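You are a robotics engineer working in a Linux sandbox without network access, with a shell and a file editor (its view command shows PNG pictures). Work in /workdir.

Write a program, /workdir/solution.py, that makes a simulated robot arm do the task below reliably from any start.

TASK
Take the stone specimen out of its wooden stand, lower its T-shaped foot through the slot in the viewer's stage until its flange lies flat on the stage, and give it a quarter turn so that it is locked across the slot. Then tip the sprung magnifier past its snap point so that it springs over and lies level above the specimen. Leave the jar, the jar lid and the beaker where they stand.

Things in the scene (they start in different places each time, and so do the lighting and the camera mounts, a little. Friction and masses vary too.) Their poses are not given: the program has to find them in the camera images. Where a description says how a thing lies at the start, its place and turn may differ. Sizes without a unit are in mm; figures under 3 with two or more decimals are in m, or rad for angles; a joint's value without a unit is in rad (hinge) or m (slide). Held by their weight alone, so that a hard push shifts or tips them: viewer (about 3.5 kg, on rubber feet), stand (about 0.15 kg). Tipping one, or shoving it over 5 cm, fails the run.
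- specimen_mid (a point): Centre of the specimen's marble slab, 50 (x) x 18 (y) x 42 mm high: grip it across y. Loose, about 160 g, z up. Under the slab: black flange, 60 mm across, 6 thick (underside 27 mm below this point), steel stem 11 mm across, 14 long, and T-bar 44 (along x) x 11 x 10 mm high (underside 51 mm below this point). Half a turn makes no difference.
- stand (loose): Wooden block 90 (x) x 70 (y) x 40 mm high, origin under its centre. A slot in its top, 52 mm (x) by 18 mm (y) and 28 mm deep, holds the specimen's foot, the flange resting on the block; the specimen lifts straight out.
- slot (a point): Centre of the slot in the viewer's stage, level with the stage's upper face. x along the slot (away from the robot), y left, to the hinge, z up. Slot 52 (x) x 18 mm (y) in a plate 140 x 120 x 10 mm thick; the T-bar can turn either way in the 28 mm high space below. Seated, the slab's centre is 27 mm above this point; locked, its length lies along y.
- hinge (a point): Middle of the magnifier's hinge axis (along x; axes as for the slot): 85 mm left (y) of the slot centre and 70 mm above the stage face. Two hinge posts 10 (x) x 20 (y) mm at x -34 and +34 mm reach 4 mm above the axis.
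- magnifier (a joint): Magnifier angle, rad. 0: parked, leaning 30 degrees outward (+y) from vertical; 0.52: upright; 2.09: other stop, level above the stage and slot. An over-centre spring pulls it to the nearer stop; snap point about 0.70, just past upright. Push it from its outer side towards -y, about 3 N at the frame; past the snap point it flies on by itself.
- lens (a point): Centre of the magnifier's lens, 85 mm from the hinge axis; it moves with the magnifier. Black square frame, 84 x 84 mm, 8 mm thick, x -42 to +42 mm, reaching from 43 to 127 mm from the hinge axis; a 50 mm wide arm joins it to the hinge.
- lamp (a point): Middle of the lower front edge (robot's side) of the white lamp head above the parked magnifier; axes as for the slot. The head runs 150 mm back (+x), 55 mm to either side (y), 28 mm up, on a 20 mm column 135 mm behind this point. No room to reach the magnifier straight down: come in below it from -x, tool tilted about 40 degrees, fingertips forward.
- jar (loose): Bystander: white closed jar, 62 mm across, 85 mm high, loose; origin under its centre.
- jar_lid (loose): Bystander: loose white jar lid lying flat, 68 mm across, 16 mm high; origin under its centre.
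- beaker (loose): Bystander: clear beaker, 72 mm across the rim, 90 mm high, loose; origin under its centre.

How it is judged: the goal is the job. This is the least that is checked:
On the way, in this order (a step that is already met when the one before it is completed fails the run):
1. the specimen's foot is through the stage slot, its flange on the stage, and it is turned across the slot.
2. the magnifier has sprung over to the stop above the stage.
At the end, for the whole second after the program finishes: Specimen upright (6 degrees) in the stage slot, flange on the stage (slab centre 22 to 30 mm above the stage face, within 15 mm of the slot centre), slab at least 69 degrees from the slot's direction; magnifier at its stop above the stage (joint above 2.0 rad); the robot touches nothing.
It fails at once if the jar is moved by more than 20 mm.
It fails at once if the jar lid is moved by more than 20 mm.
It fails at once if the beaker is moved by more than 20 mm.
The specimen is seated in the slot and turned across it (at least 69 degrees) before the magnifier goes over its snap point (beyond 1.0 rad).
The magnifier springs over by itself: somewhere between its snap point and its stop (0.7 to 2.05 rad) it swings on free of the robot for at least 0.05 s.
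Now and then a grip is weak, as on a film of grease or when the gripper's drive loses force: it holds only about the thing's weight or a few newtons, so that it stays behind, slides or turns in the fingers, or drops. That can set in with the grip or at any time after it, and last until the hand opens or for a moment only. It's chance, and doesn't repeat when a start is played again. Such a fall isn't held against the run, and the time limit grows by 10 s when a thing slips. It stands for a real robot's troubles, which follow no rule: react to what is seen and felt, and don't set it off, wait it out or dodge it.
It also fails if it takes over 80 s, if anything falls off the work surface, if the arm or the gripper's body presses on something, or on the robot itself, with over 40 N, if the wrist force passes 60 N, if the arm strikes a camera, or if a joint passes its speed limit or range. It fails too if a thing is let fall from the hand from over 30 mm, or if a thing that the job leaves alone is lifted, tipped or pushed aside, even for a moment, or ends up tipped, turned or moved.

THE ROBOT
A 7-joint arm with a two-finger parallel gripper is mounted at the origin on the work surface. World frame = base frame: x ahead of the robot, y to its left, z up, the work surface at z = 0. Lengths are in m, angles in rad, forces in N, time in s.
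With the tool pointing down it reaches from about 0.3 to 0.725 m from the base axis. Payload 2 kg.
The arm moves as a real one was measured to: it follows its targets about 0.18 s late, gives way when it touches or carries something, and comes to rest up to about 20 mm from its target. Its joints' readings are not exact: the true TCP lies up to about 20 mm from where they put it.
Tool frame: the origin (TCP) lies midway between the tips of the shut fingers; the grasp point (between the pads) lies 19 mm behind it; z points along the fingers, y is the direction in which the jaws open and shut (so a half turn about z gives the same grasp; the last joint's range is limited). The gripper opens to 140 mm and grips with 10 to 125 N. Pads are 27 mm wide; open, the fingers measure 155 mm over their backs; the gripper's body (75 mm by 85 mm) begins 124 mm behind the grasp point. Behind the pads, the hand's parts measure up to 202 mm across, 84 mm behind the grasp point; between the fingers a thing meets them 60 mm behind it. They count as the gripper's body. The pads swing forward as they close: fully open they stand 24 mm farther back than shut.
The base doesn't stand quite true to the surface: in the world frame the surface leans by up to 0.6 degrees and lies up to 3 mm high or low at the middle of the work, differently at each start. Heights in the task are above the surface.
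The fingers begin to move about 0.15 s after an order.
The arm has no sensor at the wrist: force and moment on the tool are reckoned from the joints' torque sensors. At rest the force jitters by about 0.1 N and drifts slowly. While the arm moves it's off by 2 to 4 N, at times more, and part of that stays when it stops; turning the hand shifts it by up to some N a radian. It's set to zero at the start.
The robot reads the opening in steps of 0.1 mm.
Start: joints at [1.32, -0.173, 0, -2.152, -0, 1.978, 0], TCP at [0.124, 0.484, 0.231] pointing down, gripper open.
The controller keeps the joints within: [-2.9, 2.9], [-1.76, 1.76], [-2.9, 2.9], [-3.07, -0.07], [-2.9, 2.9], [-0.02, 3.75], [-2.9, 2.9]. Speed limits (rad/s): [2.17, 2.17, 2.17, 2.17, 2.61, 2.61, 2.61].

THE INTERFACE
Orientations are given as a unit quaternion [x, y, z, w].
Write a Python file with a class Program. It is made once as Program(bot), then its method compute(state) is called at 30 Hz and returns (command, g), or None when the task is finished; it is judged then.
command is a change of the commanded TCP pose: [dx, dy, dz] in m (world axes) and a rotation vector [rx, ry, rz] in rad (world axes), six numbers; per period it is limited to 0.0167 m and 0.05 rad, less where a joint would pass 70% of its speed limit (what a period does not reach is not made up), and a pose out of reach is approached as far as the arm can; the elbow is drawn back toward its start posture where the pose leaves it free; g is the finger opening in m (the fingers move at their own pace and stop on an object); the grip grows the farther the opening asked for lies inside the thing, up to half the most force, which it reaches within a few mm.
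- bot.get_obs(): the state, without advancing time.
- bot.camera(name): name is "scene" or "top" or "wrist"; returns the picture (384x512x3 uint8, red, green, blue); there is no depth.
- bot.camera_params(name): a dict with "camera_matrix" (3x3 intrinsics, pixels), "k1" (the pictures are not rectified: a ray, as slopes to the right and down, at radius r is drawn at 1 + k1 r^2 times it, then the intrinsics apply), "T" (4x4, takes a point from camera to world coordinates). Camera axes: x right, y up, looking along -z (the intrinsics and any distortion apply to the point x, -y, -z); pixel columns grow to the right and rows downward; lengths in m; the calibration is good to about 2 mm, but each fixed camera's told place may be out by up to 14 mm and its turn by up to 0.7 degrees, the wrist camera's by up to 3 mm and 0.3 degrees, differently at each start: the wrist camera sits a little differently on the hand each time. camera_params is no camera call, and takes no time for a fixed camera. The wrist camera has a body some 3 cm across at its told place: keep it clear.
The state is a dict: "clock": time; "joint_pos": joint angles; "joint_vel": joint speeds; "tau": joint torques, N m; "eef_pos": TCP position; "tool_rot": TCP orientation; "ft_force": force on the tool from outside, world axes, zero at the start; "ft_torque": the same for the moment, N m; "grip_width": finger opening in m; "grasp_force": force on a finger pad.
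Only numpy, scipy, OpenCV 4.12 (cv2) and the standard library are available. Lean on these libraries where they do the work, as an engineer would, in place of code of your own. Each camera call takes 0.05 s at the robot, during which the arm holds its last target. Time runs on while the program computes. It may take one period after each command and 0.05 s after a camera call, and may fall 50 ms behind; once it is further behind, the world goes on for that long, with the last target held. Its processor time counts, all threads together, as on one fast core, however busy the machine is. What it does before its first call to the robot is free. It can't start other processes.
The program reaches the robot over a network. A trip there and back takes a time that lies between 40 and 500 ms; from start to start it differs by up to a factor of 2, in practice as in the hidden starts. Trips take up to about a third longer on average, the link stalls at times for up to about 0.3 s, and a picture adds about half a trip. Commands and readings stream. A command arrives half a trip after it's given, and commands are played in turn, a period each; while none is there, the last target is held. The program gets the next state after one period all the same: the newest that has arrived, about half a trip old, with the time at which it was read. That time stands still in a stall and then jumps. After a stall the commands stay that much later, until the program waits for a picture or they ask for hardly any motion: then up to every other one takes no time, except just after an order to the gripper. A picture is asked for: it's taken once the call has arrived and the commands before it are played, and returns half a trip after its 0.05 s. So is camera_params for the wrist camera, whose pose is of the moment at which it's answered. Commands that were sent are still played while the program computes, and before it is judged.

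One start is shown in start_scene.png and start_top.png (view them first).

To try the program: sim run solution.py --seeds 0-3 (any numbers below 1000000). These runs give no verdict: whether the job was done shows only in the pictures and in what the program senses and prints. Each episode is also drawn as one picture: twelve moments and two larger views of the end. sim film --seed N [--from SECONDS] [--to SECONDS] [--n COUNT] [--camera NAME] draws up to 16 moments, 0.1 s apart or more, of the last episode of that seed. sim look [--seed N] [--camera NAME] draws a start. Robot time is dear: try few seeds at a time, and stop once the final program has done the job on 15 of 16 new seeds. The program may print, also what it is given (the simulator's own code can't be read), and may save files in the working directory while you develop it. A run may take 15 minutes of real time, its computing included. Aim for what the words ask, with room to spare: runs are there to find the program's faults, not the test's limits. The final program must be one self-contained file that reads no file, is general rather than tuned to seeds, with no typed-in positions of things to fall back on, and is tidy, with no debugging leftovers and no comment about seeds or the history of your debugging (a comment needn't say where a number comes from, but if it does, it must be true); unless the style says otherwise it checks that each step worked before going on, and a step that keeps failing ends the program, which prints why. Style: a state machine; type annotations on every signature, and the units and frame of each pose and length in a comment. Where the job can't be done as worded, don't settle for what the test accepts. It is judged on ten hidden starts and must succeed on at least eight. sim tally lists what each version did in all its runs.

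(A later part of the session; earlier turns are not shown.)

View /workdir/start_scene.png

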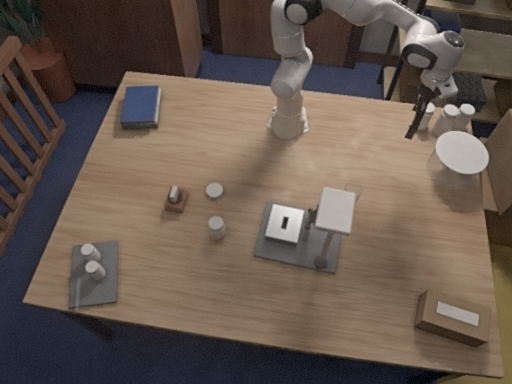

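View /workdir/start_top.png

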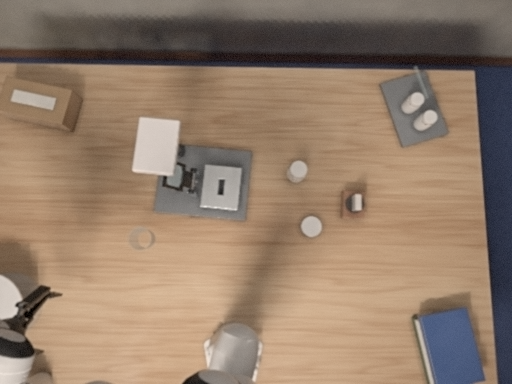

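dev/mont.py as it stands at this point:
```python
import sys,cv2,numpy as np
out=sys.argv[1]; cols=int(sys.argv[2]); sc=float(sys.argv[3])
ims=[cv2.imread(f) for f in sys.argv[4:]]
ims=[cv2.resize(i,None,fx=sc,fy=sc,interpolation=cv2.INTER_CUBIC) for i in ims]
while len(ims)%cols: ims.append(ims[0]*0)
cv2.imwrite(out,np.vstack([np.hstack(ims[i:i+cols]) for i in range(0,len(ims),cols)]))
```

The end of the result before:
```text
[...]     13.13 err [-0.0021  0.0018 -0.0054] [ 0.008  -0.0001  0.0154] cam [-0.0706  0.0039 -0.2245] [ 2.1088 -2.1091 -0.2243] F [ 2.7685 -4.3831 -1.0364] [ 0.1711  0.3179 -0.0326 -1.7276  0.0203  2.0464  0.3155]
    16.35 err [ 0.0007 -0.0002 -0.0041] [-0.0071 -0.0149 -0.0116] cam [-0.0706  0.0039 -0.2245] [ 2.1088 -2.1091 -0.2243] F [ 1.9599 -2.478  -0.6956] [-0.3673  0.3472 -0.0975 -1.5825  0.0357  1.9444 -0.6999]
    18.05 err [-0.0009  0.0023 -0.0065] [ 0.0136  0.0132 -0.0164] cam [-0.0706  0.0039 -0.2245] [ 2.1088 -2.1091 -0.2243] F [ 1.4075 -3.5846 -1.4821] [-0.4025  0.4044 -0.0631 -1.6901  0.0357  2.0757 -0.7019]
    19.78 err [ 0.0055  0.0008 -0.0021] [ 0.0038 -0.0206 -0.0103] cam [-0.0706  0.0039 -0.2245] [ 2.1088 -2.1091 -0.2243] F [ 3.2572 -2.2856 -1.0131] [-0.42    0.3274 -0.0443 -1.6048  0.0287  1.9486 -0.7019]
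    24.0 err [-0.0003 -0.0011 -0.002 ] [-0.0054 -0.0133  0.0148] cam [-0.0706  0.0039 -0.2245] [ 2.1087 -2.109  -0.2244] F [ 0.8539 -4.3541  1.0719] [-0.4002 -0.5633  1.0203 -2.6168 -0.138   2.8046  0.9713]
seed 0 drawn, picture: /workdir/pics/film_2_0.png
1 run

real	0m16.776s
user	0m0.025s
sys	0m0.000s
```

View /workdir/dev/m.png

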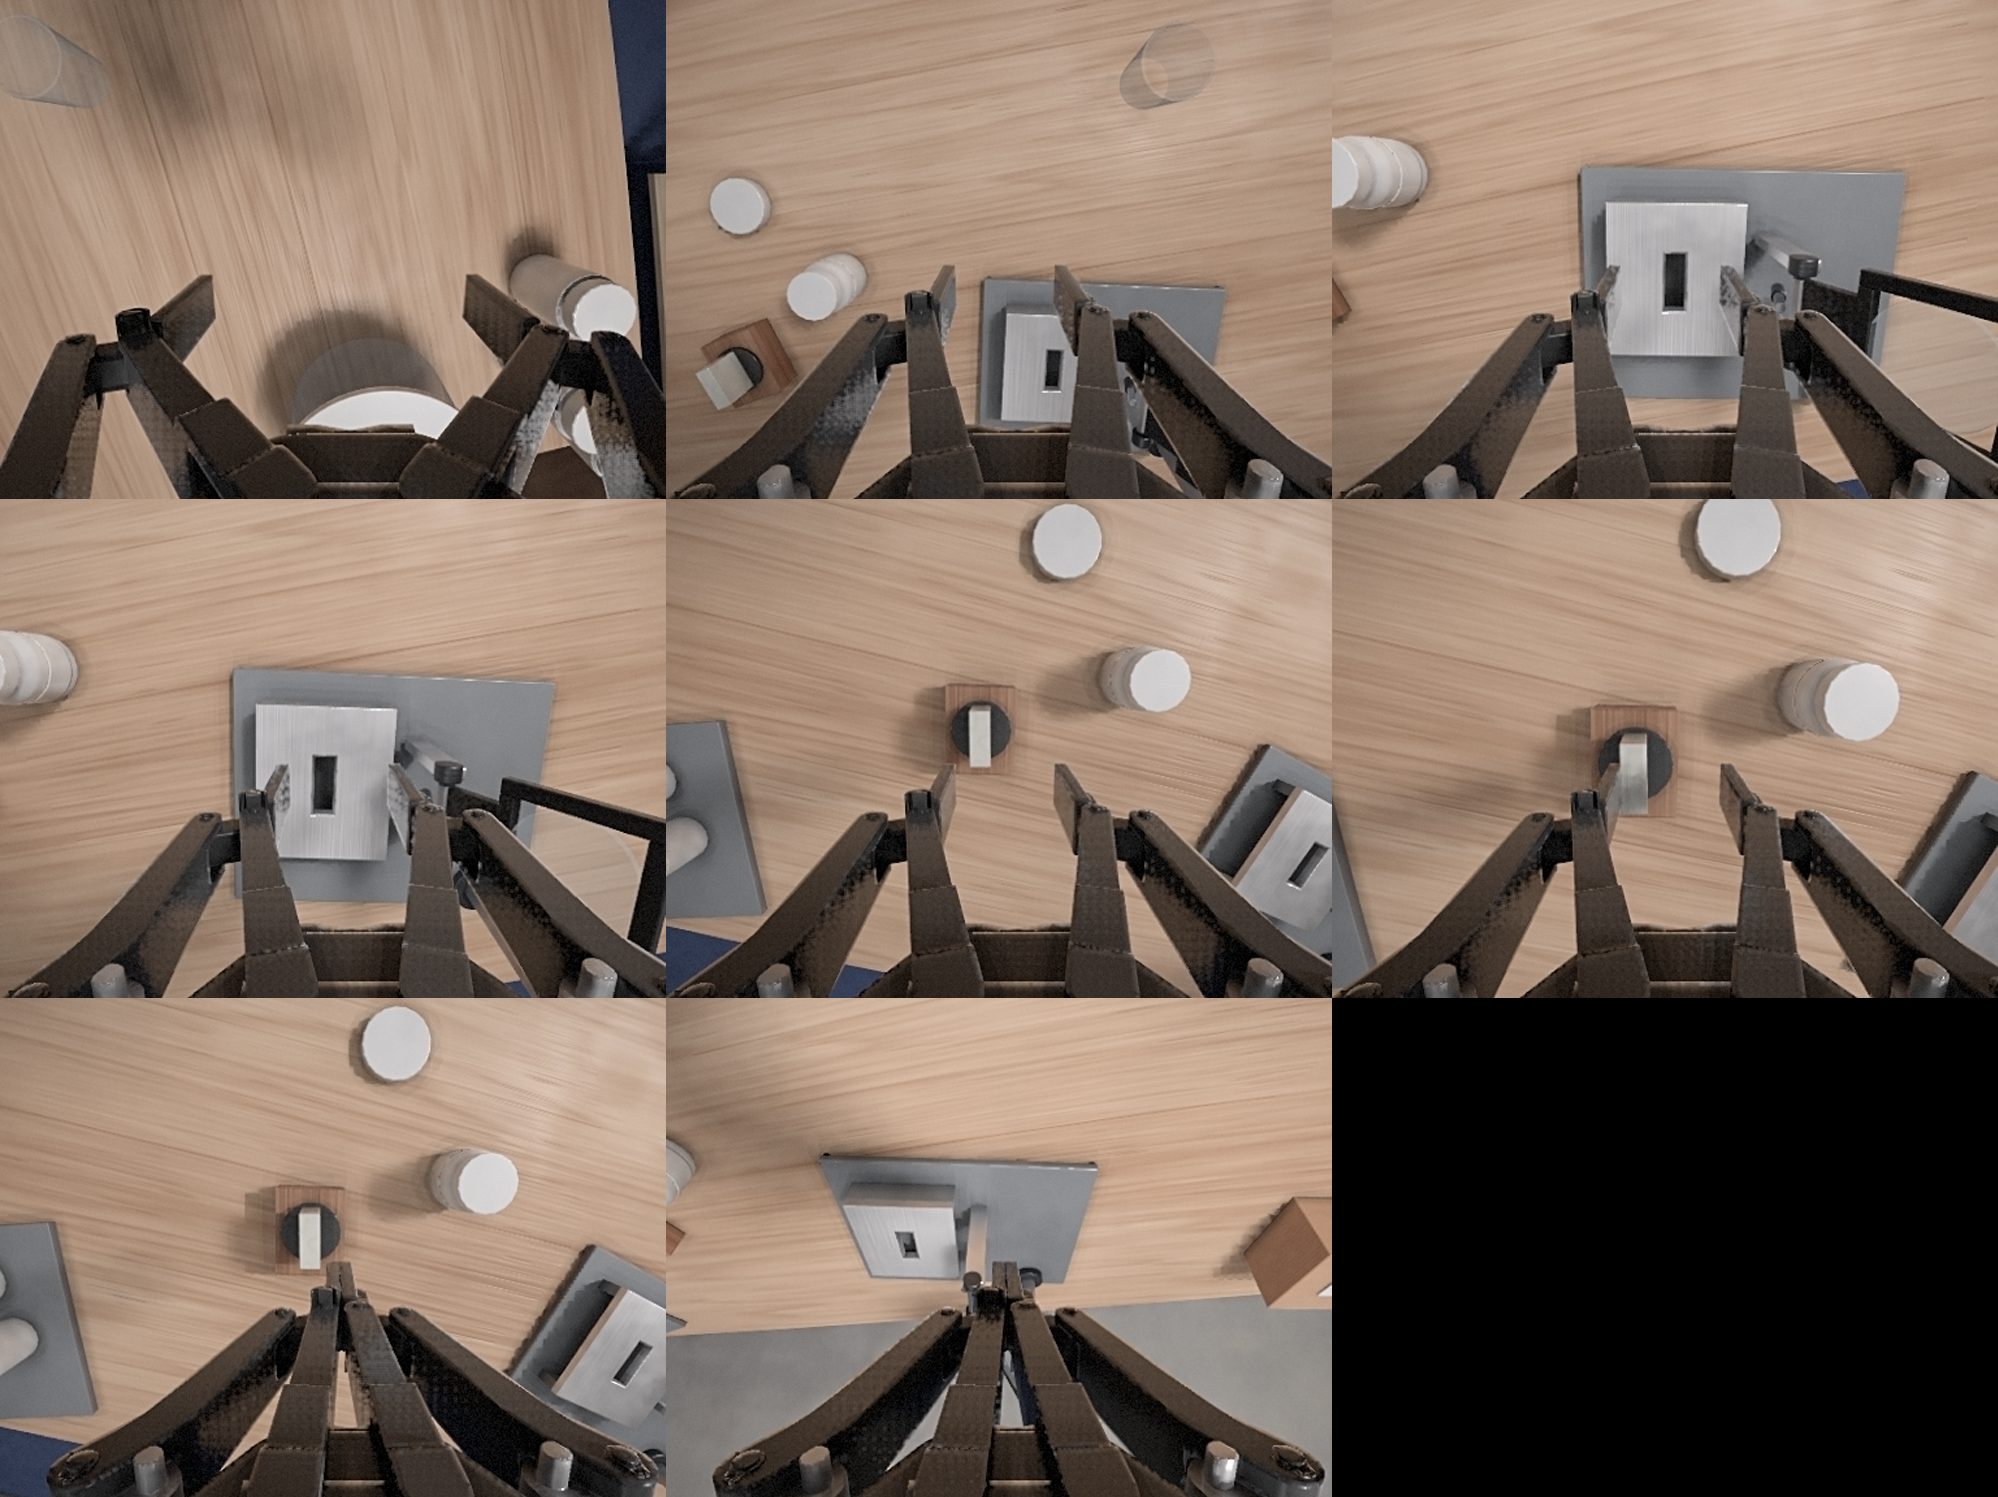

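```bash
cd /workdir; cat > dev/a1.py <<'E'
import numpy as np, pickle, cv2
from scipy.spatial.transform import Rotation as R
np.set_printoptions(precision=1,suppress=True,linewidth=200)
log,shots=pickle.load(open('dev/p1.pkl','rb'))
for st,p,q in log[150:520:3]:
    print('%.2f'%st['clock'],p*1e3,(st['eef_pos']-p)*1e3,(R.from_quat(st['tool_rot'])*R.from_quat(q).inv()).as_rotvec()*1e3,st['ft_force'],st['ft_torque'],'%.1f'%(st['grip_width']*1e3))
E
python3 dev/a1.py; python3 dev/mont.py dev/m.png 2 2 dev/w{3,4,6,7}.png
```

View /workdir/pics/film_2_0.png

View /workdir/dev/m.png

```text
5.56 [502.5  50.5 248.4] [-10.   -4.5  -0.3] [-11.8   6.5  11.9] [ 1.3 -4.5 -1. ] [-0.8 -0.1 -0.1] 60.0
5.65 [514.6  53.1 240.6] [-22.   -7.2   7.3] [-11.8   6.7  11.7] [ 1.1 -4.4 -1. ] [-0.8 -0.1 -0.1] 60.0
5.75 [533.8  57.2 228.3] [-41.2 -11.1  19.5] [-11.3   6.9  11.1] [ 1.1 -4.6 -0.6] [-0.8 -0.1 -0.1] 60.0
5.86 [557.5  62.3 213.1] [-60.9 -14.6  33.1] [-8.6  3.   8.3] [ 1.3 -3.6 -0.4] [-0.6 -0.1 -0.1] 60.0
5.94 [582.5  67.7 196.9] [-78.8 -17.7  45.6] [-6.1 -1.8  4.7] [ 1.2 -5.4 -0.6] [-1.  -0.1 -0.2] 60.0
6.06 [606.2  72.8 181.7] [-84.8 -17.8  51. ] [-3.3 -8.9 -3.2] [ 0.8 -3.2 -0.4] [-0.6 -0.  -0.1] 60.0
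6.16 [625.4  76.9 169.4] [-83.4 -16.7  50.4] [ -3.3 -11.5  -8.7] [ 0.9 -2.9 -0.4] [-0.5 -0.1 -0.1] 60.0
6.25 [637.5  79.5 161.6] [-73.9 -14.4  43.4] [ -5.5 -10.1 -10.8] [ 1.4 -3.6 -0.9] [-0.6 -0.1 -0.1] 60.0
6.34 [640.  80. 160.] [-55.  -10.6  29. ] [ -9.2  -6.1 -11.7] [ 3.2 -2.6 -0.8] [-0.5 -0.4 -0.2] 60.0
6.46 [640.  80. 160.] [-31.4  -6.4   9.8] [-15.1   1.1 -11.9] [ 2.4 -3.  -0.6] [-0.5 -0.3 -0.1] 60.0
6.56 [640.  80. 160.] [-17.5  -4.6  -2.7] [-20.2   7.  -11.9] [ 2.1 -3.6 -1.9] [-0.6 -0.2 -0.1] 60.0
6.66 [640.  80. 160.] [-9.6 -4.2 -9. ] [-23.5   8.7 -11.9] [ 2.7 -2.4 -1.3] [-0.4 -0.3 -0.1] 60.0
6.76 [640.  80. 160.] [-5.7 -4.  -9.5] [-22.8   6.2 -12.2] [ 1.4 -2.2 -1.8] [-0.4 -0.1 -0.1] 60.0
6.86 [640.  80. 160.] [-3.3 -3.7 -7.3] [-20.3   1.4 -12.6] [ 0.8 -2.3 -1.7] [-0.4 -0.  -0.1] 60.0
6.96 [640.  80. 160.] [-1.7 -3.3 -5.7] [-18.1  -1.8 -12.8] [ 0.7 -2.6 -0.9] [-0.5 -0.  -0.1] 60.0
7.05 [640.  80. 160.] [-1.2 -2.8 -5.3] [-16.3  -2.6 -12.7] [ 0.6 -2.9 -1.3] [-0.5  0.  -0.1] 60.0
7.16 [640.  80. 160.] [-1.3 -2.3 -5.4] [-14.4  -2.2 -12.4] [ 0.7 -2.6 -0.9] [-0.5 -0.  -0.1] 60.0
7.25 [640.  80. 160.] [-1.4 -1.9 -5.5] [-12.9  -1.8 -12.1] [ 1.2 -2.5 -1.6] [-0.5 -0.1 -0.1] 60.0
7.67 [640.   80.1 160. ] [-1.6 -0.7 -5.9] [ -7.4  -0.5 -11.7] [ 2.4 -2.8 -1.6] [-0.6 -0.3 -0.2] 60.0
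7.76 [640.   80.8 160. ] [-1.5 -1.5 -5.9] [ -7.3  -0.6 -11.8] [ 2.5 -2.8 -1.7] [-0.6 -0.3 -0.2] 60.0
7.86 [640.   81.7 160. ] [-1.5 -2.3 -5.9] [ -7.2  -0.6 -11.7] [ 2.7 -2.9 -1.5] [-0.6 -0.3 -0.2] 60.0
7.96 [640.  82. 160.] [-1.6 -2.1 -5.9] [ -6.4  -0.5 -11.1] [ 2.4 -3.1 -1.6] [-0.6 -0.3 -0.2] 60.0
8.07 [640.  82. 160.] [-1.6 -1.  -5.9] [-4.9 -0.4 -9.8] [ 2.9 -2.9 -1.2] [-0.6 -0.4 -0.2] 60.0
8.16 [640.  82. 160.] [-1.7  0.  -5.9] [-3.7 -0.3 -8.6] [ 3.2 -2.8 -1.3] [-0.5 -0.4 -0.2] 60.0
8.27 [640.  82. 160.] [-1.7  0.8 -5.9] [-2.3 -0.1 -7.8] [ 2.5 -3.2 -0.8] [-0.6 -0.3 -0.2] 60.0
8.37 [640.   82.1 160. ] [-1.7  1.  -5.9] [-1.2  0.  -7.7] [ 2.5 -3.6 -0.5] [-0.6 -0.3 -0.2] 60.0
8.47 [640.   82.8 160. ] [-1.7  0.4 -5.9] [-0.   0.2 -7.8] [ 2.4 -3.6 -0.4] [-0.6 -0.3 -0.2] 60.0
8.56 [640.   83.7 160. ] [-1.7 -0.4 -6. ] [ 1.   0.3 -7.9] [ 2.5 -3.3 -0.2] [-0.6 -0.3 -0.2] 60.0
8.67 [640.  84. 160.] [-1.7 -0.2 -6. ] [ 2.2  0.5 -7.5] [ 2.1 -3.7 -0.5] [-0.7 -0.3 -0.2] 60.0
8.77 [640.  84. 160.] [-1.8  0.6 -6. ] [ 3.3  0.5 -6.5] [ 2.6 -3.7 -0.8] [-0.7 -0.3 -0.2] 60.0
8.87 [640.  84. 160.] [-1.8  1.7 -5.9] [ 4.3  0.5 -5.1] [ 2.5 -3.3 -0.5] [-0.6 -0.3 -0.2] 60.0
8.97 [640.  84. 160.] [-1.8  2.2 -5.9] [ 4.7  0.5 -4. ] [ 2.1 -3.8 -0.4] [-0.7 -0.3 -0.2] 60.0
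9.07 [640.   84.1 160. ] [-1.8  2.3 -5.9] [ 4.9  0.6 -3.3] [ 1.9 -4.1 -0.4] [-0.7 -0.2 -0.2] 60.0
9.16 [640.   84.8 160. ] [-1.8  1.4 -5.9] [ 4.9  0.6 -3. ] [ 2.  -3.9 -0.4] [-0.7 -0.2 -0.2] 60.0
9.27 [640.   85.7 160. ] [-1.8  0.3 -5.9] [ 5.   0.7 -2.7] [ 1.9 -3.9  0. ] [-0.7 -0.2 -0.2] 60.0
9.37 [640.  86. 160.] [-1.8  0.2 -5.9] [ 5.2  0.7 -2. ] [ 2.3 -3.8 -0.3] [-0.7 -0.3 -0.2] 60.0
9.45 [640.  86. 160.] [-1.8  0.7 -5.9] [ 5.5  0.6 -1. ] [ 1.7 -4.1 -0.4] [-0.7 -0.2 -0.1] 60.0
9.57 [640.  86. 160.] [-1.9  1.7 -5.9] [5.7 0.5 0.9] [ 2.  -4.3 -0.7] [-0.8 -0.2 -0.2] 60.0
9.67 [640.  86. 160.] [-1.9  2.2 -5.8] [5.8 0.5 2.1] [ 1.7 -4.9 -0.4] [-0.9 -0.2 -0.2] 60.0
9.77 [640.   86.1 160. ] [-1.9  2.2 -5.8] [5.9 0.5 2.6] [ 1.8 -5.  -0.5] [-0.9 -0.2 -0.2] 60.0
9.86 [640.   86.8 160. ] [-1.9  1.3 -5.8] [5.9 0.5 2.8] [ 1.9 -5.  -0.4] [-0.9 -0.2 -0.2] 60.0
9.97 [640.   87.7 160. ] [-1.8  0.3 -5.8] [5.9 0.5 3. ] [ 1.8 -5.4 -0.1] [-0.9 -0.2 -0.2] 60.0
10.05 [640.  88. 160.] [-1.8  0.  -5.8] [6.  0.5 3.2] [ 1.7 -5.3 -0.2] [-0.9 -0.2 -0.2] 60.0
10.17 [640.  88. 160.] [-1.9  0.5 -5.8] [6.3 0.5 4.3] [ 2.4 -4.9 -0. ] [-0.9 -0.3 -0.2] 60.0
10.27 [640.  88. 160.] [-1.9  1.3 -5.8] [6.5 0.4 5.9] [ 2.4 -5.5 -0.3] [-1.  -0.3 -0.2] 60.0
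10.37 [640.  88. 160.] [-1.9  2.  -5.7] [6.7 0.3 7.1] [ 2.2 -5.5  0.2] [-0.9 -0.3 -0.2] 60.0
10.46 [640.   88.1 160. ] [-1.9  2.1 -5.7] [6.7 0.3 7.7] [ 2.4 -5.1 -0. ] [-0.9 -0.3 -0.2] 60.0
10.57 [640.   88.8 160. ] [-1.9  1.3 -5.7] [6.7 0.3 8. ] [ 2.4 -5.2 -0. ] [-0.9 -0.3 -0.2] 60.0
10.67 [640.   89.7 160. ] [-1.9  0.2 -5.7] [6.7 0.4 8. ] [ 2.6 -5.2  0.1] [-0.9 -0.4 -0.2] 60.0
10.77 [640.  90. 160.] [-1.9 -0.  -5.7] [6.8 0.4 8.3] [ 2.4 -5.1  0.2] [-0.9 -0.3 -0.2] 60.0
10.86 [640.  90. 160.] [-1.9  0.4 -5.7] [7.  0.3 9.1] [ 2.3 -4.9  0.6] [-0.8 -0.3 -0.2] 60.0
10.97 [640.  90. 160.] [-2.   1.3 -5.6] [ 7.3  0.2 10.6] [ 2.6 -4.6 -0.2] [-0.8 -0.4 -0.2] 60.0
11.07 [640.  90. 160.] [-2.   1.9 -5.6] [ 7.4  0.1 11.8] [ 2.5 -4.6 -0.5] [-0.9 -0.3 -0.2] 60.0
11.17 [640.   90.1 160. ] [-2.   2.  -5.6] [ 7.4  0.1 12.4] [ 2.1 -4.9 -0.8] [-0.9 -0.3 -0.2] 60.0
11.27 [640.   90.8 160. ] [-2.   1.2 -5.6] [ 7.4  0.1 12.5] [ 1.9 -4.9 -0.8] [-0.9 -0.2 -0.2] 60.0
11.37 [640.   91.7 160. ] [-2.   0.1 -5.6] [ 7.4  0.1 12.4] [ 1.7 -4.9 -0.9] [-0.9 -0.2 -0.2] 60.0
11.46 [640.  92. 160.] [-2.  -0.1 -5.6] [ 7.5  0.1 12.6] [ 2.  -4.9 -1. ] [-0.9 -0.2 -0.2] 60.0
11.57 [640.  92. 160.] [-2.   0.4 -5.5] [ 7.7  0.1 13.4] [ 2.  -4.5 -1.2] [-0.9 -0.2 -0.2] 60.0
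11.67 [640.  92. 160.] [-2.1  1.2 -5.5] [ 7.9 -0.  14.6] [ 1.8 -4.5 -0.8] [-0.8 -0.2 -0.2] 60.0
11.74 [640.  92. 160.] [-2.1  1.7 -5.4] [ 8.  -0.1 15.1] [ 2.3 -4.7 -0.8] [-0.9 -0.3 -0.2] 60.0
11.87 [640.  92. 160.] [-2.1  2.  -5.4] [ 7.9 -0.2 15.5] [ 2.4 -4.6 -1. ] [-0.9 -0.3 -0.2] 60.0
11.97 [640.  92. 160.] [-2.1  2.  -5.4] [ 7.9 -0.2 15.5] [ 2.7 -4.5 -1.1] [-0.9 -0.3 -0.2] 60.0
12.07 [640.  92. 160.] [-2.1  1.8 -5.4] [ 7.9 -0.2 15.4] [ 2.7 -4.7 -1.3] [-0.9 -0.3 -0.2] 60.0
12.17 [640.  92. 160.] [-2.1  1.7 -5.4] [ 7.9 -0.1 15.4] [ 2.6 -4.6 -1.2] [-0.9 -0.3 -0.2] 60.0
12.26 [640.  92. 160.] [-2.1  1.7 -5.4] [ 7.9 -0.1 15.4] [ 2.6 -4.5 -1.2] [-0.9 -0.3 -0.2] 60.0
12.36 [640.  92. 160.] [-2.1  1.7 -5.4] [ 7.9 -0.1 15.4] [ 2.6 -4.5 -1.2] [-0.8 -0.3 -0.2] 60.0
12.45 [640.  92. 160.] [-2.1  1.7 -5.4] [ 7.9 -0.1 15.4] [ 2.6 -4.5 -1.2] [-0.8 -0.3 -0.2] 60.0
12.56 [640.  92. 160.] [-2.1  1.8 -5.4] [ 7.9 -0.1 15.4] [ 2.7 -4.4 -1.2] [-0.8 -0.3 -0.2] 60.0
12.66 [640.  92. 160.] [-2.1  1.8 -5.4] [ 7.9 -0.1 15.4] [ 2.8 -4.4 -1.1] [-0.8 -0.4 -0.2] 60.0
12.76 [640.  92. 160.] [-2.1  1.8 -5.4] [ 7.9 -0.1 15.4] [ 2.7 -4.4 -1.1] [-0.8 -0.4 -0.2] 60.0
13.15 [640.   91.7 160. ] [-2.   2.1 -5.5] [ 8.  -0.1 15. ] [ 2.8 -4.4 -1.1] [-0.8 -0.4 -0.2] 60.0
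13.27 [639.4  86.6 160.6] [-1.5  7.1 -6. ] [ 8.  -0.1  9.2] [ 2.8 -4.4 -1.1] [-0.8 -0.4 -0.2] 60.0
13.37 [638.3  76.1 161.7] [-0.4 17.5 -7.1] [ 7.9 -0.  -2.9] [ 2.6 -4.3 -1. ] [-0.8 -0.3 -0.2] 60.0
13.47 [636.7  60.9 163.3] [ 1.4 31.6 -8.7] [  7.2  -0.1 -21.6] [ 1.5 -3.2 -1.1] [-0.7 -0.1 -0.1] 60.0
13.56 [634.7  41.5 165.3] [  3.9  47.3 -10.7] [  5.4  -0.3 -48. ] [ 1.6 -2.3 -1.2] [-0.5 -0.2 -0.1] 60.0
13.67 [632.3  18.6 167.7] [  7.6  60.7 -13. ] [  3.5  -0.9 -72.2] [ 2.3 -2.5 -1.4] [-0.5 -0.3 -0.2] 60.0
13.75 [629.6  -7.  170.4] [ 11.8  74.8 -14.8] [  3.6  -2.2 -90.3] [ 4.2 -2.1 -1.7] [-0.5 -0.6 -0.3] 60.0
13.87 [626.7 -34.8 173.3] [ 17.4  79.4 -15. ] [  3.   -6.5 -98.3] [ 0.9 -0.6  0.2] [-0.1 -0.1 -0.1] 60.0
13.96 [623.7 -64.  176.3] [ 21.2  85.3 -15.4] [   1.    -9.9 -108.9] [ 0.1 -1.5  0. ] [-0.3  0.1 -0. ] 60.0
14.07 [620.5 -94.  179.5] [ 23.3  84.2 -15.2] [  -2.4  -13.4 -112.3] [ 1.8 -2.4 -0.9] [-0.5 -0.2 -0.1] 60.0
14.16 [ 617.4 -124.1  182.6] [ 24.2  86.3 -15.4] [  -5.6  -15.7 -118.2] [ 2.3 -2.4 -0.5] [-0.5 -0.3 -0.1] 60.0
14.27 [ 614.3 -153.6  185.7] [ 23.1  81.8 -14.8] [  -9.6  -16.1 -116.1] [ 1.7 -2.5 -1. ] [-0.5 -0.1 -0.1] 60.0
14.36 [ 611.3 -181.9  188.7] [ 21.3  81.1 -15. ] [ -12.9  -15.9 -117.2] [ 3.  -2.2 -0.5] [-0.4 -0.4 -0.2] 60.0
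14.45 [ 608.6 -208.3  191.4] [ 18.2  78.8 -15.9] [ -16.1  -15.  -115.9] [ 2.2 -2.9 -0.8] [-0.5 -0.2 -0.1] 60.0
14.56 [ 606.1 -232.2  193.9] [ 13.1  70.3 -16. ] [ -18.3  -13.1 -106.8] [ 0.9 -3.2 -2.5] [-0.6  0.  -0.1] 60.0
14.64 [ 603.9 -252.8  196.1] [  9.5  67.9 -15.1] [ -18.2  -12.6 -103.7] [ 2.5 -3.1 -2.7] [-0.6 -0.3 -0.1] 60.0
14.77 [ 602.1 -269.5  197.9] [  3.6  53.1 -10.3] [-17.3 -13.4 -85.6] [ 2.5 -1.4 -0.3] [-0.3 -0.3 -0.1] 60.0
14.87 [ 600.9 -281.7  199.1] [ 0.5 42.8 -6.9] [-16.7 -14.4 -73. ] [ 1.9 -3.2 -0.2] [-0.6 -0.2 -0.1] 60.0
14.97 [ 600.1 -288.6  199.9] [-1.6 30.4 -4.8] [-16.3 -14.5 -58. ] [ 1.5 -2.1 -0.4] [-0.4 -0.1 -0.1] 60.0
15.07 [ 600. -290.  200.] [-3.2 16.  -3.6] [-16.2 -13.7 -41.1] [ 1.3 -3.2  0.1] [-0.5 -0.1 -0.1] 60.0
15.17 [ 600. -290.  200.] [-4.   4.2 -3.4] [-16.5 -12.4 -28.1] [-0.1 -3.4 -0.2] [-0.6  0.1 -0. ] 60.0
15.27 [ 600. -290.  200.] [-4.  -2.8 -3.8] [-17.1 -11.1 -21.2] [ 1.4 -3.3  0. ] [-0.5 -0.1 -0.1] 60.0
15.36 [ 600. -290.  200.] [-3.2 -5.  -4.2] [-17.5 -10.2 -18.7] [ 1.9 -3.2 -0.6] [-0.6 -0.2 -0.1] 60.0
15.47 [ 600. -290.  200.] [-1.9 -4.1 -4.5] [-17.1 -10.  -16.3] [ 1.2 -2.9 -1. ] [-0.6 -0.1 -0.1] 60.0
15.57 [ 600. -290.  200.] [-0.8 -2.4 -4.3] [-15.9 -10.6 -13.4] [ 1.7 -3.8 -1.1] [-0.7 -0.1 -0.1] 60.0
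15.67 [ 600. -290.  200.] [-0.1 -1.3 -4.1] [-14.7 -11.3 -11.9] [ 2.8 -3.2 -1.5] [-0.7 -0.3 -0.1] 60.0
15.75 [ 600. -290.  200.] [ 0.1 -1.  -4. ] [-13.6 -11.9 -11.6] [ 3.1 -3.  -1.2] [-0.6 -0.4 -0.2] 60.0
15.87 [ 600. -290.  200.] [ 0.2 -1.  -4. ] [-12.2 -12.6 -11.9] [ 2.6 -2.8 -1.2] [-0.6 -0.3 -0.1] 60.0
15.96 [ 600. -290.  200.] [ 0.2 -1.  -4. ] [-11.1 -13.1 -12.1] [ 2.6 -2.6 -1.2] [-0.5 -0.3 -0.1] 60.0
16.38 [ 599.8 -290.   198.3] [ 0.9 -0.2 -2.4] [ -7.1 -14.9 -11.6] [ 1.9 -2.5 -0.8] [-0.5 -0.2 -0.1] 60.0
16.48 [ 597.  -290.   177.5] [ 3.7 -0.2 18.4] [ -7.  -15.  -11.6] [ 2.1 -2.4 -0.8] [-0.5 -0.2 -0.1] 60.0
16.58 [ 593.  -290.   147.5] [ 7.7 -0.2 48.3] [ -6.9 -15.  -11.6] [ 2.1 -2.4 -0.8] [-0.5 -0.2 -0.1] 60.0
16.68 [ 590.2 -290.   126.7] [10.3 -0.1 68. ] [ -6.  -13.7 -11.6] [ 1.9 -2.2  0.3] [-0.5 -0.2 -0.1] 60.0
16.78 [ 590. -290.  125.] [ 7.7  0.7 61.5] [ -1.4  -4.4 -12.6] [ 2.5 -2.4  0.5] [-0.6 -0.3 -0.1] 60.0
16.88 [ 590. -290.  125.] [ 5.2  0.2 40.6] [  0.1  -0.1 -15. ] [ 3.7 -3.6  2.2] [-0.6 -0.5 -0.2] 60.0
16.98 [ 590. -290.  125.] [ 1.9 -0.2 16.4] [  2.    6.3 -16.5] [ 1.3 -3.  -1.9] [-0.6 -0.2 -0.1] 60.0
17.07 [ 590. -290.  125.] [-1.7  0.3 -2.4] [  6.   16.1 -17.2] [ 2.8 -0.7 -0.4] [-0.1 -0.4 -0.2] 60.0
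17.18 [ 590. -290.  125.] [-2.7  0.8 -8.8] [  8.5  20.1 -17.3] [ 1.9 -1.9 -1.3] [-0.4 -0.2 -0.1] 60.0
17.28 [ 590. -290.  125.] [-2.1  1.  -8. ] [  8.7  18.1 -16.9] [ 2.1 -2.4 -0.4] [-0.5 -0.3 -0.1] 60.0
17.38 [ 590. -290.  125.] [-1.6  1.3 -7.1] [  9.   16.3 -16.5] [ 2.1 -3.1 -0.7] [-0.7 -0.3 -0.1] 60.0
17.48 [ 590. -290.  125.] [-1.3  1.5 -6.5] [  9.5  15.1 -16.3] [ 1.4 -4.  -1.1] [-0.8 -0.2 -0.1] 60.0
17.58 [ 590. -290.  125.] [-1.2  1.7 -6.4] [ 10.2  14.6 -16.3] [ 1.3 -4.1 -1.7] [-0.9 -0.2 -0.1] 60.0
17.68 [ 590. -290.  125.] [-1.1  1.8 -6.4] [ 11.   14.3 -16.4] [ 1.  -4.2 -1.9] [-0.9 -0.1 -0. ] 60.0
18.11 [ 590.  -290.   131.5] [ -0.9   2.4 -13.1] [ 13.7  13.1 -16.4] [ 1.4 -3.5 -1.4] [-0.8 -0.2 -0.1] 60.0
18.23 [ 590.  -290.   157.4] [ -0.9   2.4 -38.9] [ 13.8  13.1 -16.4] [ 1.4 -3.6 -1.5] [-0.8 -0.2 -0.1] 60.0
18.32 [ 590.  -290.   186.3] [ -0.7   2.4 -67.4] [ 13.6  12.4 -16.3] [ 1.5 -4.2 -2.6] [-0.9 -0.2 -0.1] 59.1
18.38 [ 590. -290.  200.] [  0.3   2.  -78.8] [ 12.2   8.8 -16.2] [ 0.9 -3.3 -3.2] [-0.7 -0.1 -0.1] 46.0
18.53 [ 590. -290.  200.] [  4.9   0.4 -52.6] [  7.3  -3.5 -14.1] [ 2.8 -2.2 -0.7] [-0.4 -0.4 -0.1] 6.3
18.62 [ 590. -290.  200.] [  6.5   0.3 -29. ] [  5.9 -10.9 -13.3] [ 1.  -0.5 -1.6] [-0.3 -0.1 -0. ] 0.0
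18.73 [ 590. -290.  200.] [ 6.7  0.5 -8.3] [  3.8 -19.7 -13. ] [ 0.4 -1.9 -0.6] [-0.5  0.1 -0. ] 0.0
18.82 [ 590. -290.  200.] [ 6.3  0.7 -0.9] [  2.8 -23.8 -12.9] [ 1.4 -1.5 -0.2] [-0.4 -0.1 -0.1] 0.0
18.93 [ 590. -290.  200.] [ 5.9  0.8 -0.5] [  2.9 -23.2 -12.5] [ 2.8 -2.6 -1.6] [-0.6 -0.3 -0.2] 0.0
19.03 [ 590. -290.  200.] [ 5.6  0.8 -1.4] [  3.2 -21.6 -12. ] [ 2.9 -2.9 -1.4] [-0.6 -0.3 -0.2] 0.0
19.13 [ 590. -290.  200.] [ 5.5  0.8 -1.9] [  3.4 -20.8 -11.7] [ 3.3 -2.8 -1.3] [-0.6 -0.4 -0.2] 0.0
```

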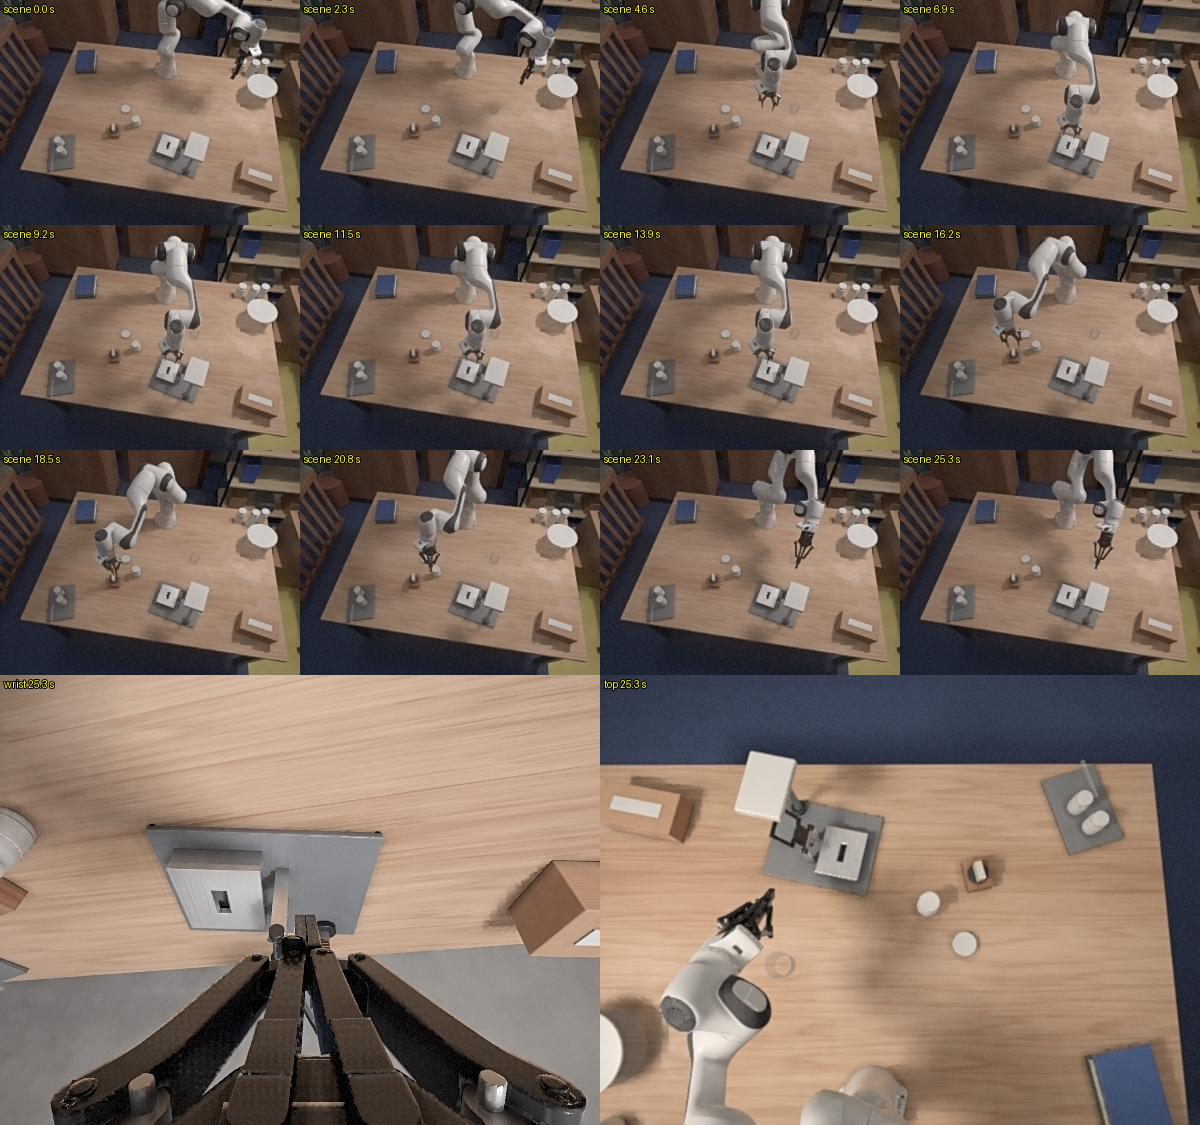

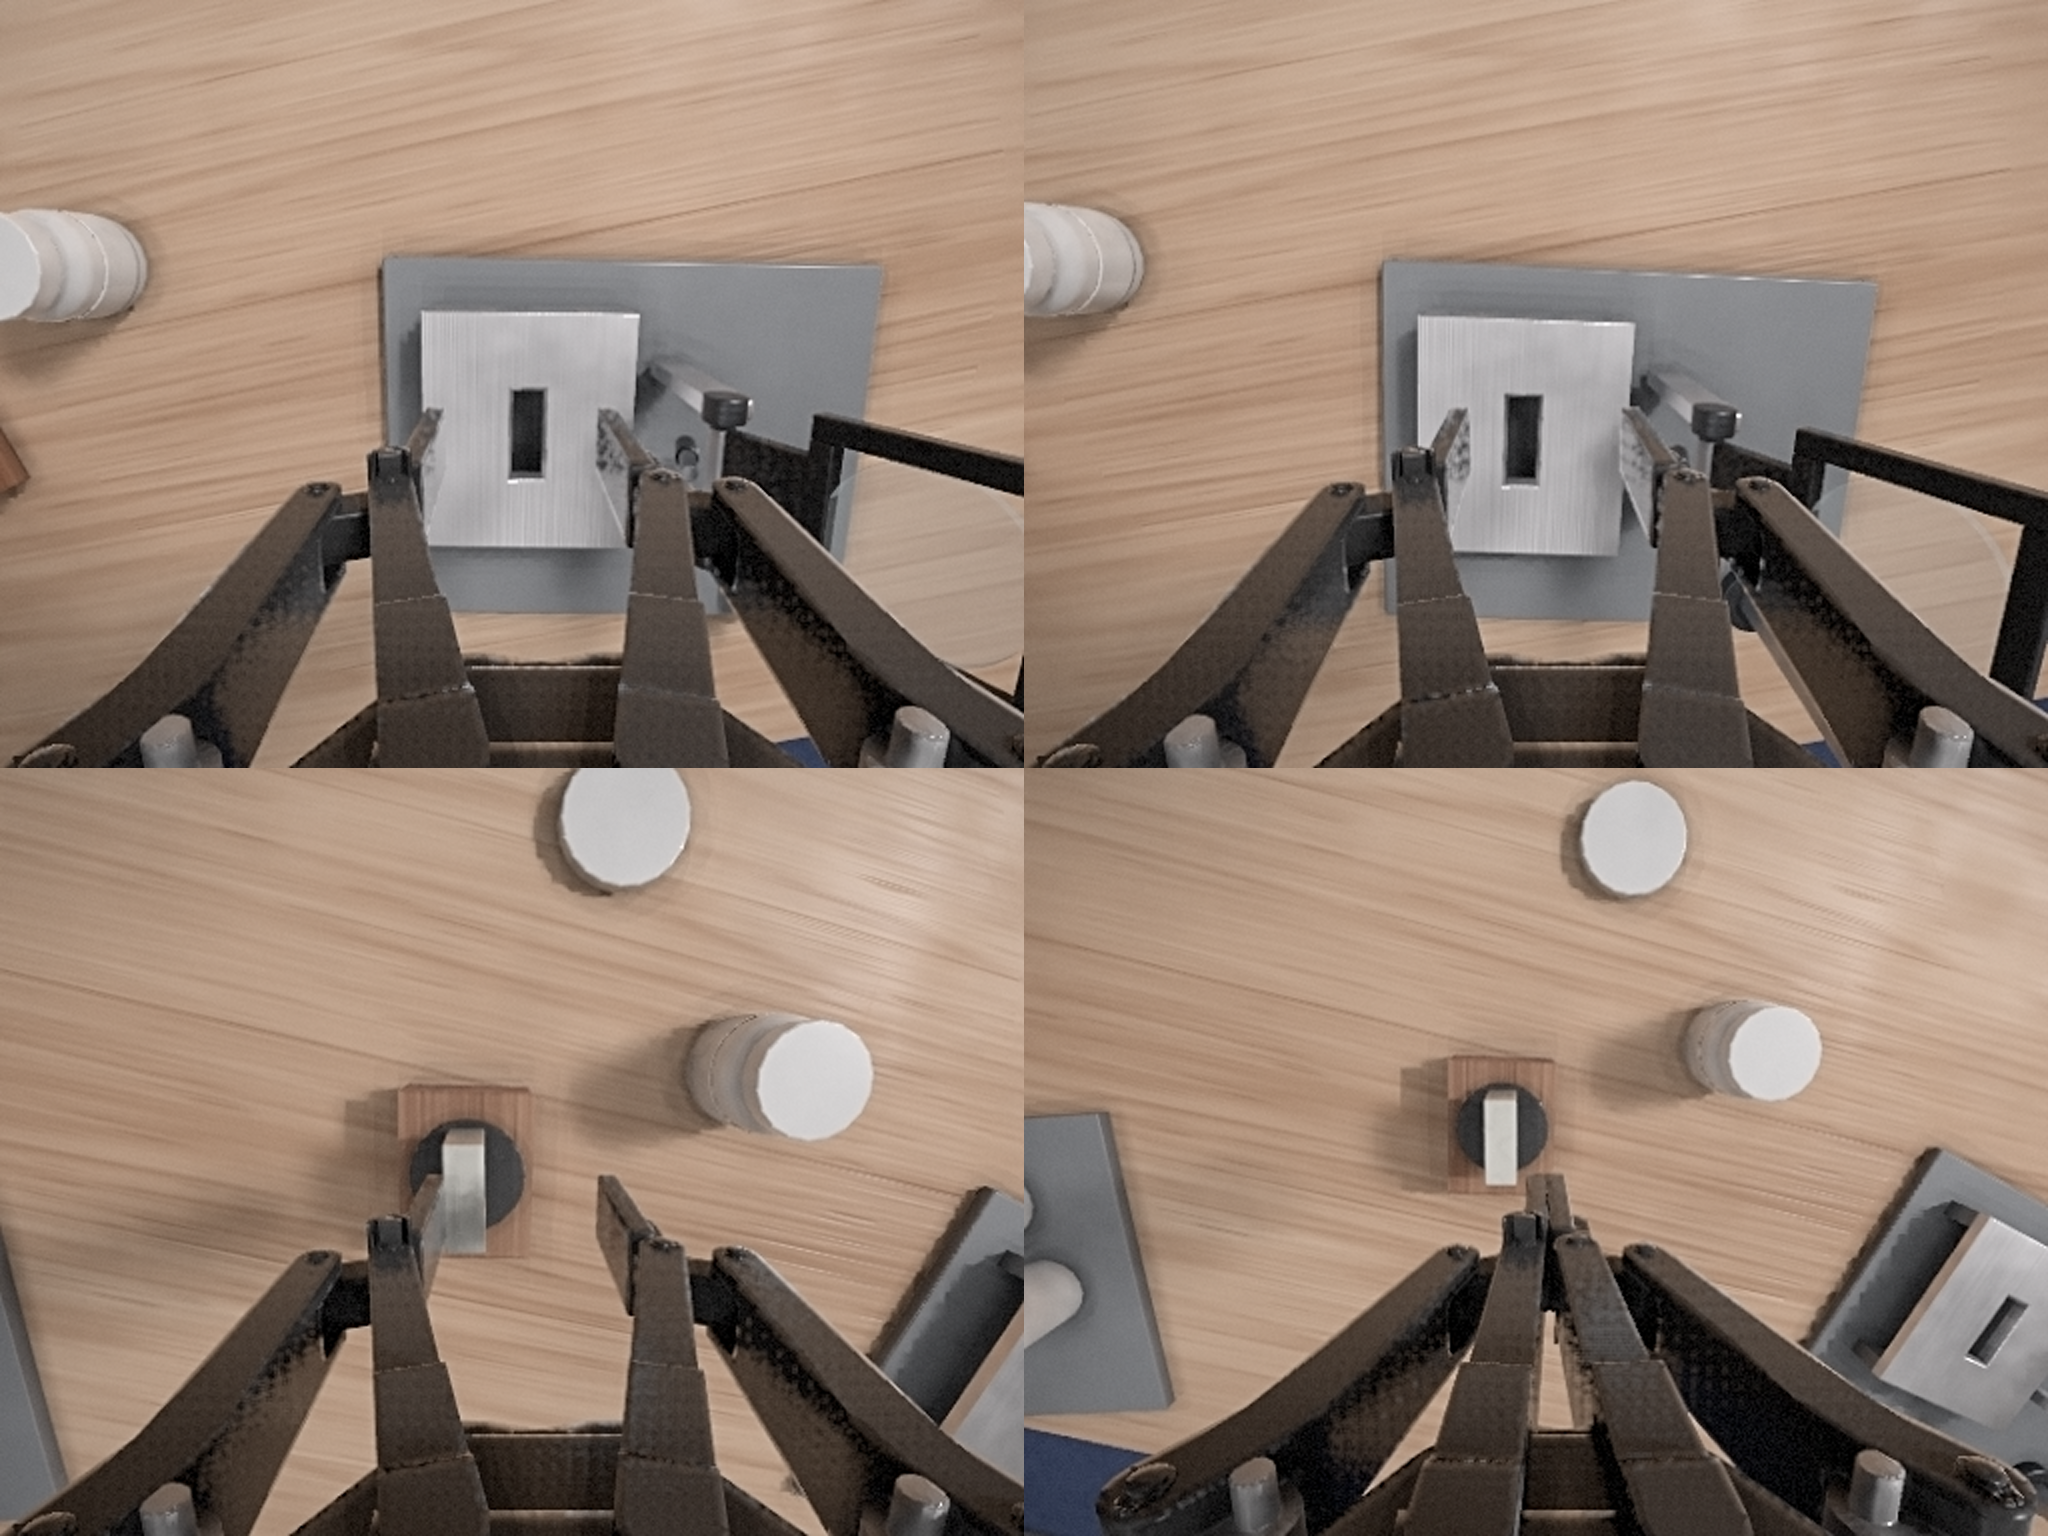

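```bash
cd /workdir; cat > dev/a2.py <<'E'
import numpy as np, pickle, cv2
from scipy.spatial.transform import Rotation as R
from scipy.optimize import least_squares
np.set_printoptions(precision=4,suppress=True,linewidth=200)
log,shots=pickle.load(open('dev/p1.pkl','rb'));d=pickle.load(open('dev/p0.pkl','rb'))
def proj(P,c):
    T=c['T'];p=(P-T[:3,3])@T[:3,:3];u=np.stack([p[...,0],-p[...,1]],-1)/-p[...,2:]
    u=u*(1+c['k1']*(u**2).sum(-1,keepdims=True));K=c['camera_matrix']
    return u*[K[0,0],K[1,1]]+K[:2,2]
def pnp(P,uv,c):
    ok,r,t=cv2.solvePnP(np.array(P,float),np.array(uv,float),c['camera_matrix'],np.array([c['k1'],0,0,0.]),flags=cv2.SOLVEPNP_SQPNP)
    T=np.eye(4);T[:3,:3]=cv2.Rodrigues(r)[0];T[:3,3]=t[:,0]
    return c['T']@np.diag([1,-1,-1,1])@T
c=shots[2][1]
T=pnp([[-.07,-.06,0],[-.07,.06,0],[.07,.06,0],[.07,-.06,0]],np.array([[421,311],[640,314],[624,548],[424,546]])/2-.25,c);print(T)
def back(uv,c,T,z):
    return least_squares(lambda x:proj(T[:3,:3]@[x[0],x[1],z]+T[:3,3],c)-uv,[0,0]).x
for uv in[[385,256],[882,266],[388,611]]: print(back(np.array(uv)/2-.25,c,T,-.038))
a=[cv2.resize(d[n][0][y:y+150,x:x+200,::-1],None,fx=5,fy=5,interpolation=cv2.INTER_CUBIC) for n,x,y in(('top',80,50),('scene',220,170))]
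cv2.imwrite('dev/m.png',np.hstack(a))
E
python3 dev/a2.py
```

View /workdir/dev/m.png

```text
[[ 0.9734  0.2291 -0.0011  0.6695]
 [-0.229   0.9731  0.0258  0.0774]
 [ 0.0069 -0.0249  0.9997  0.0639]
 [ 0.      0.      0.      1.    ]]
[-0.0988 -0.0863]
[-0.0995  0.2182]
[ 0.1398 -0.0907]
```

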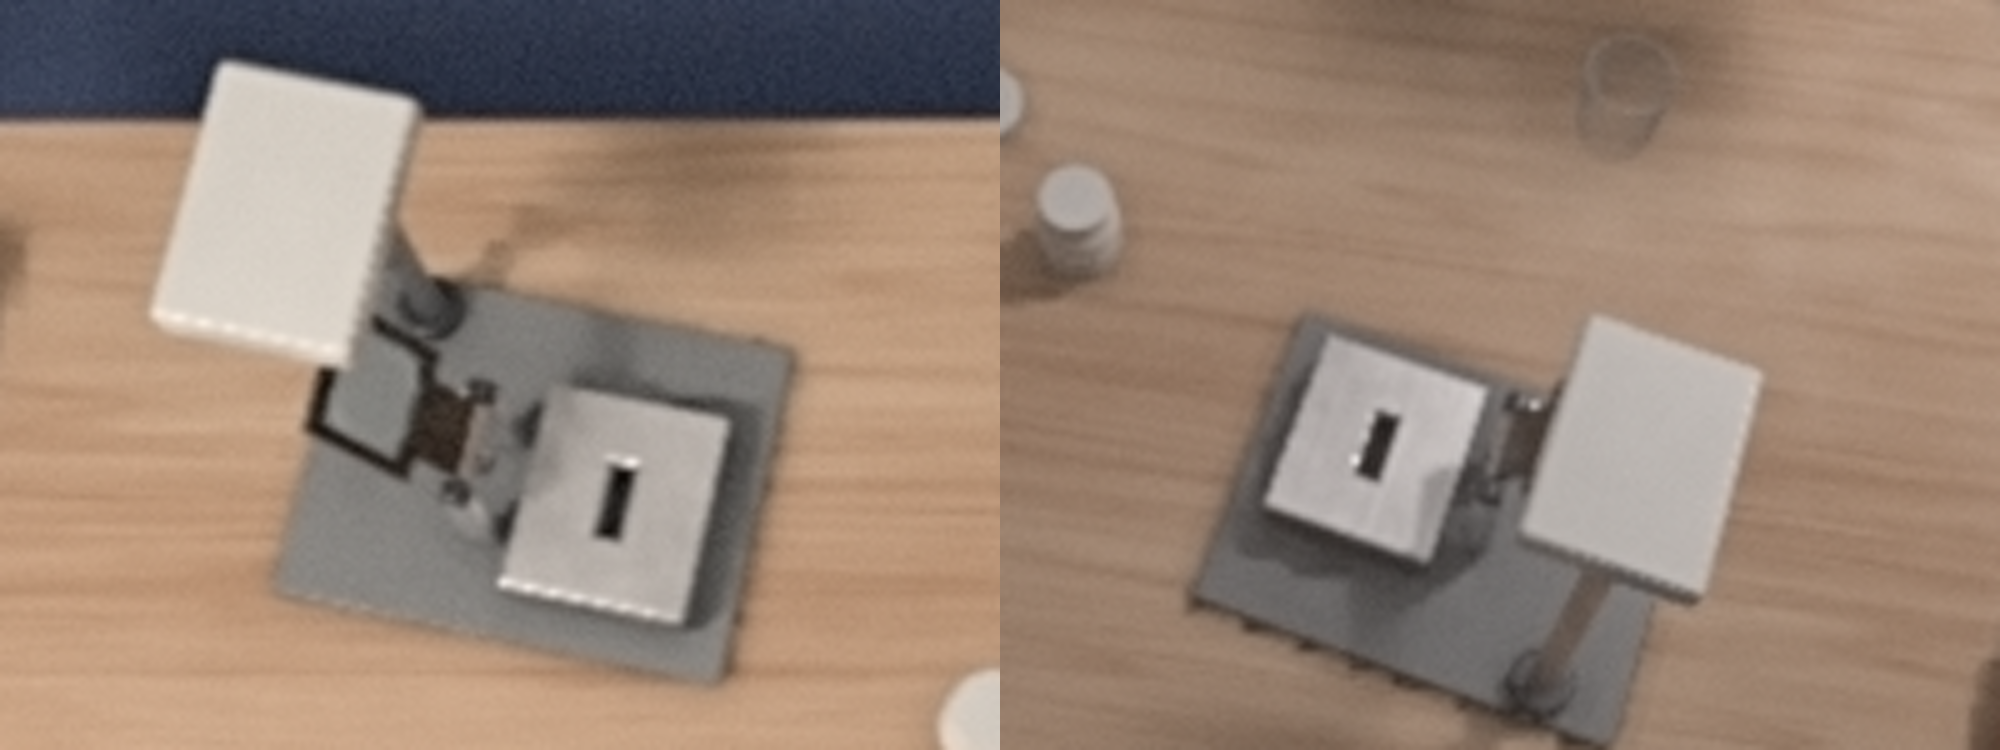

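```bash
cd /workdir; cat >> dev/a2.py <<'E'
def tri(a,b):
    a=(np.array(a)+.5)/5-.5+[80,50]; b=(np.array(b)-[1000,0]+.5)/5-.5+[220,170]
    r=least_squares(lambda x:np.r_[proj(x,d['top'][1])-a,proj(x,d['scene'][1])-b],[.6,0,.1]);return r.x
S=np.array([tri(*p) for p in[((500,585),(1488,386)),((683,622),(1330,335)),((728,418),(1266,505)),((552,385),(1428,560))]]);print(S)
c0=S.mean(0);ex=(S[2]+S[3]-S[0]-S[1]);yaw=np.arctan2(ex[1],ex[0]);Rz=R.from_euler('z',-yaw)
for p in[((152,318),(1762,372)),((345,358),(1596,316)),((418,100),(1522,535)),((222,62),(1700,595)),((722,682),(1303,314)),((795,352),(1194,597))]: print(Rz.apply(tri(*p)-c0))
E
python3 dev/a2.py
```

```text
[[ 0.9734  0.2291 -0.0011  0.6695]
 [-0.229   0.9731  0.0258  0.0774]
 [ 0.0069 -0.0249  0.9997  0.0639]
 [ 0.      0.      0.      1.    ]]
[-0.0988 -0.0863]
[-0.0995  0.2182]
[ 0.1398 -0.0907]
[[0.6018 0.1613 0.0936]
 [0.5771 0.0453 0.0897]
 [0.7114 0.0168 0.0887]
 [0.7349 0.1313 0.0896]]
[-0.0153  0.2061  0.2591]
[-0.0161  0.1047  0.2578]
[0.1285 0.1021 0.2573]
[0.1277 0.2056 0.2603]
[-0.0949 -0.0873 -0.0393]
[ 0.1356 -0.0863 -0.044 ]
```

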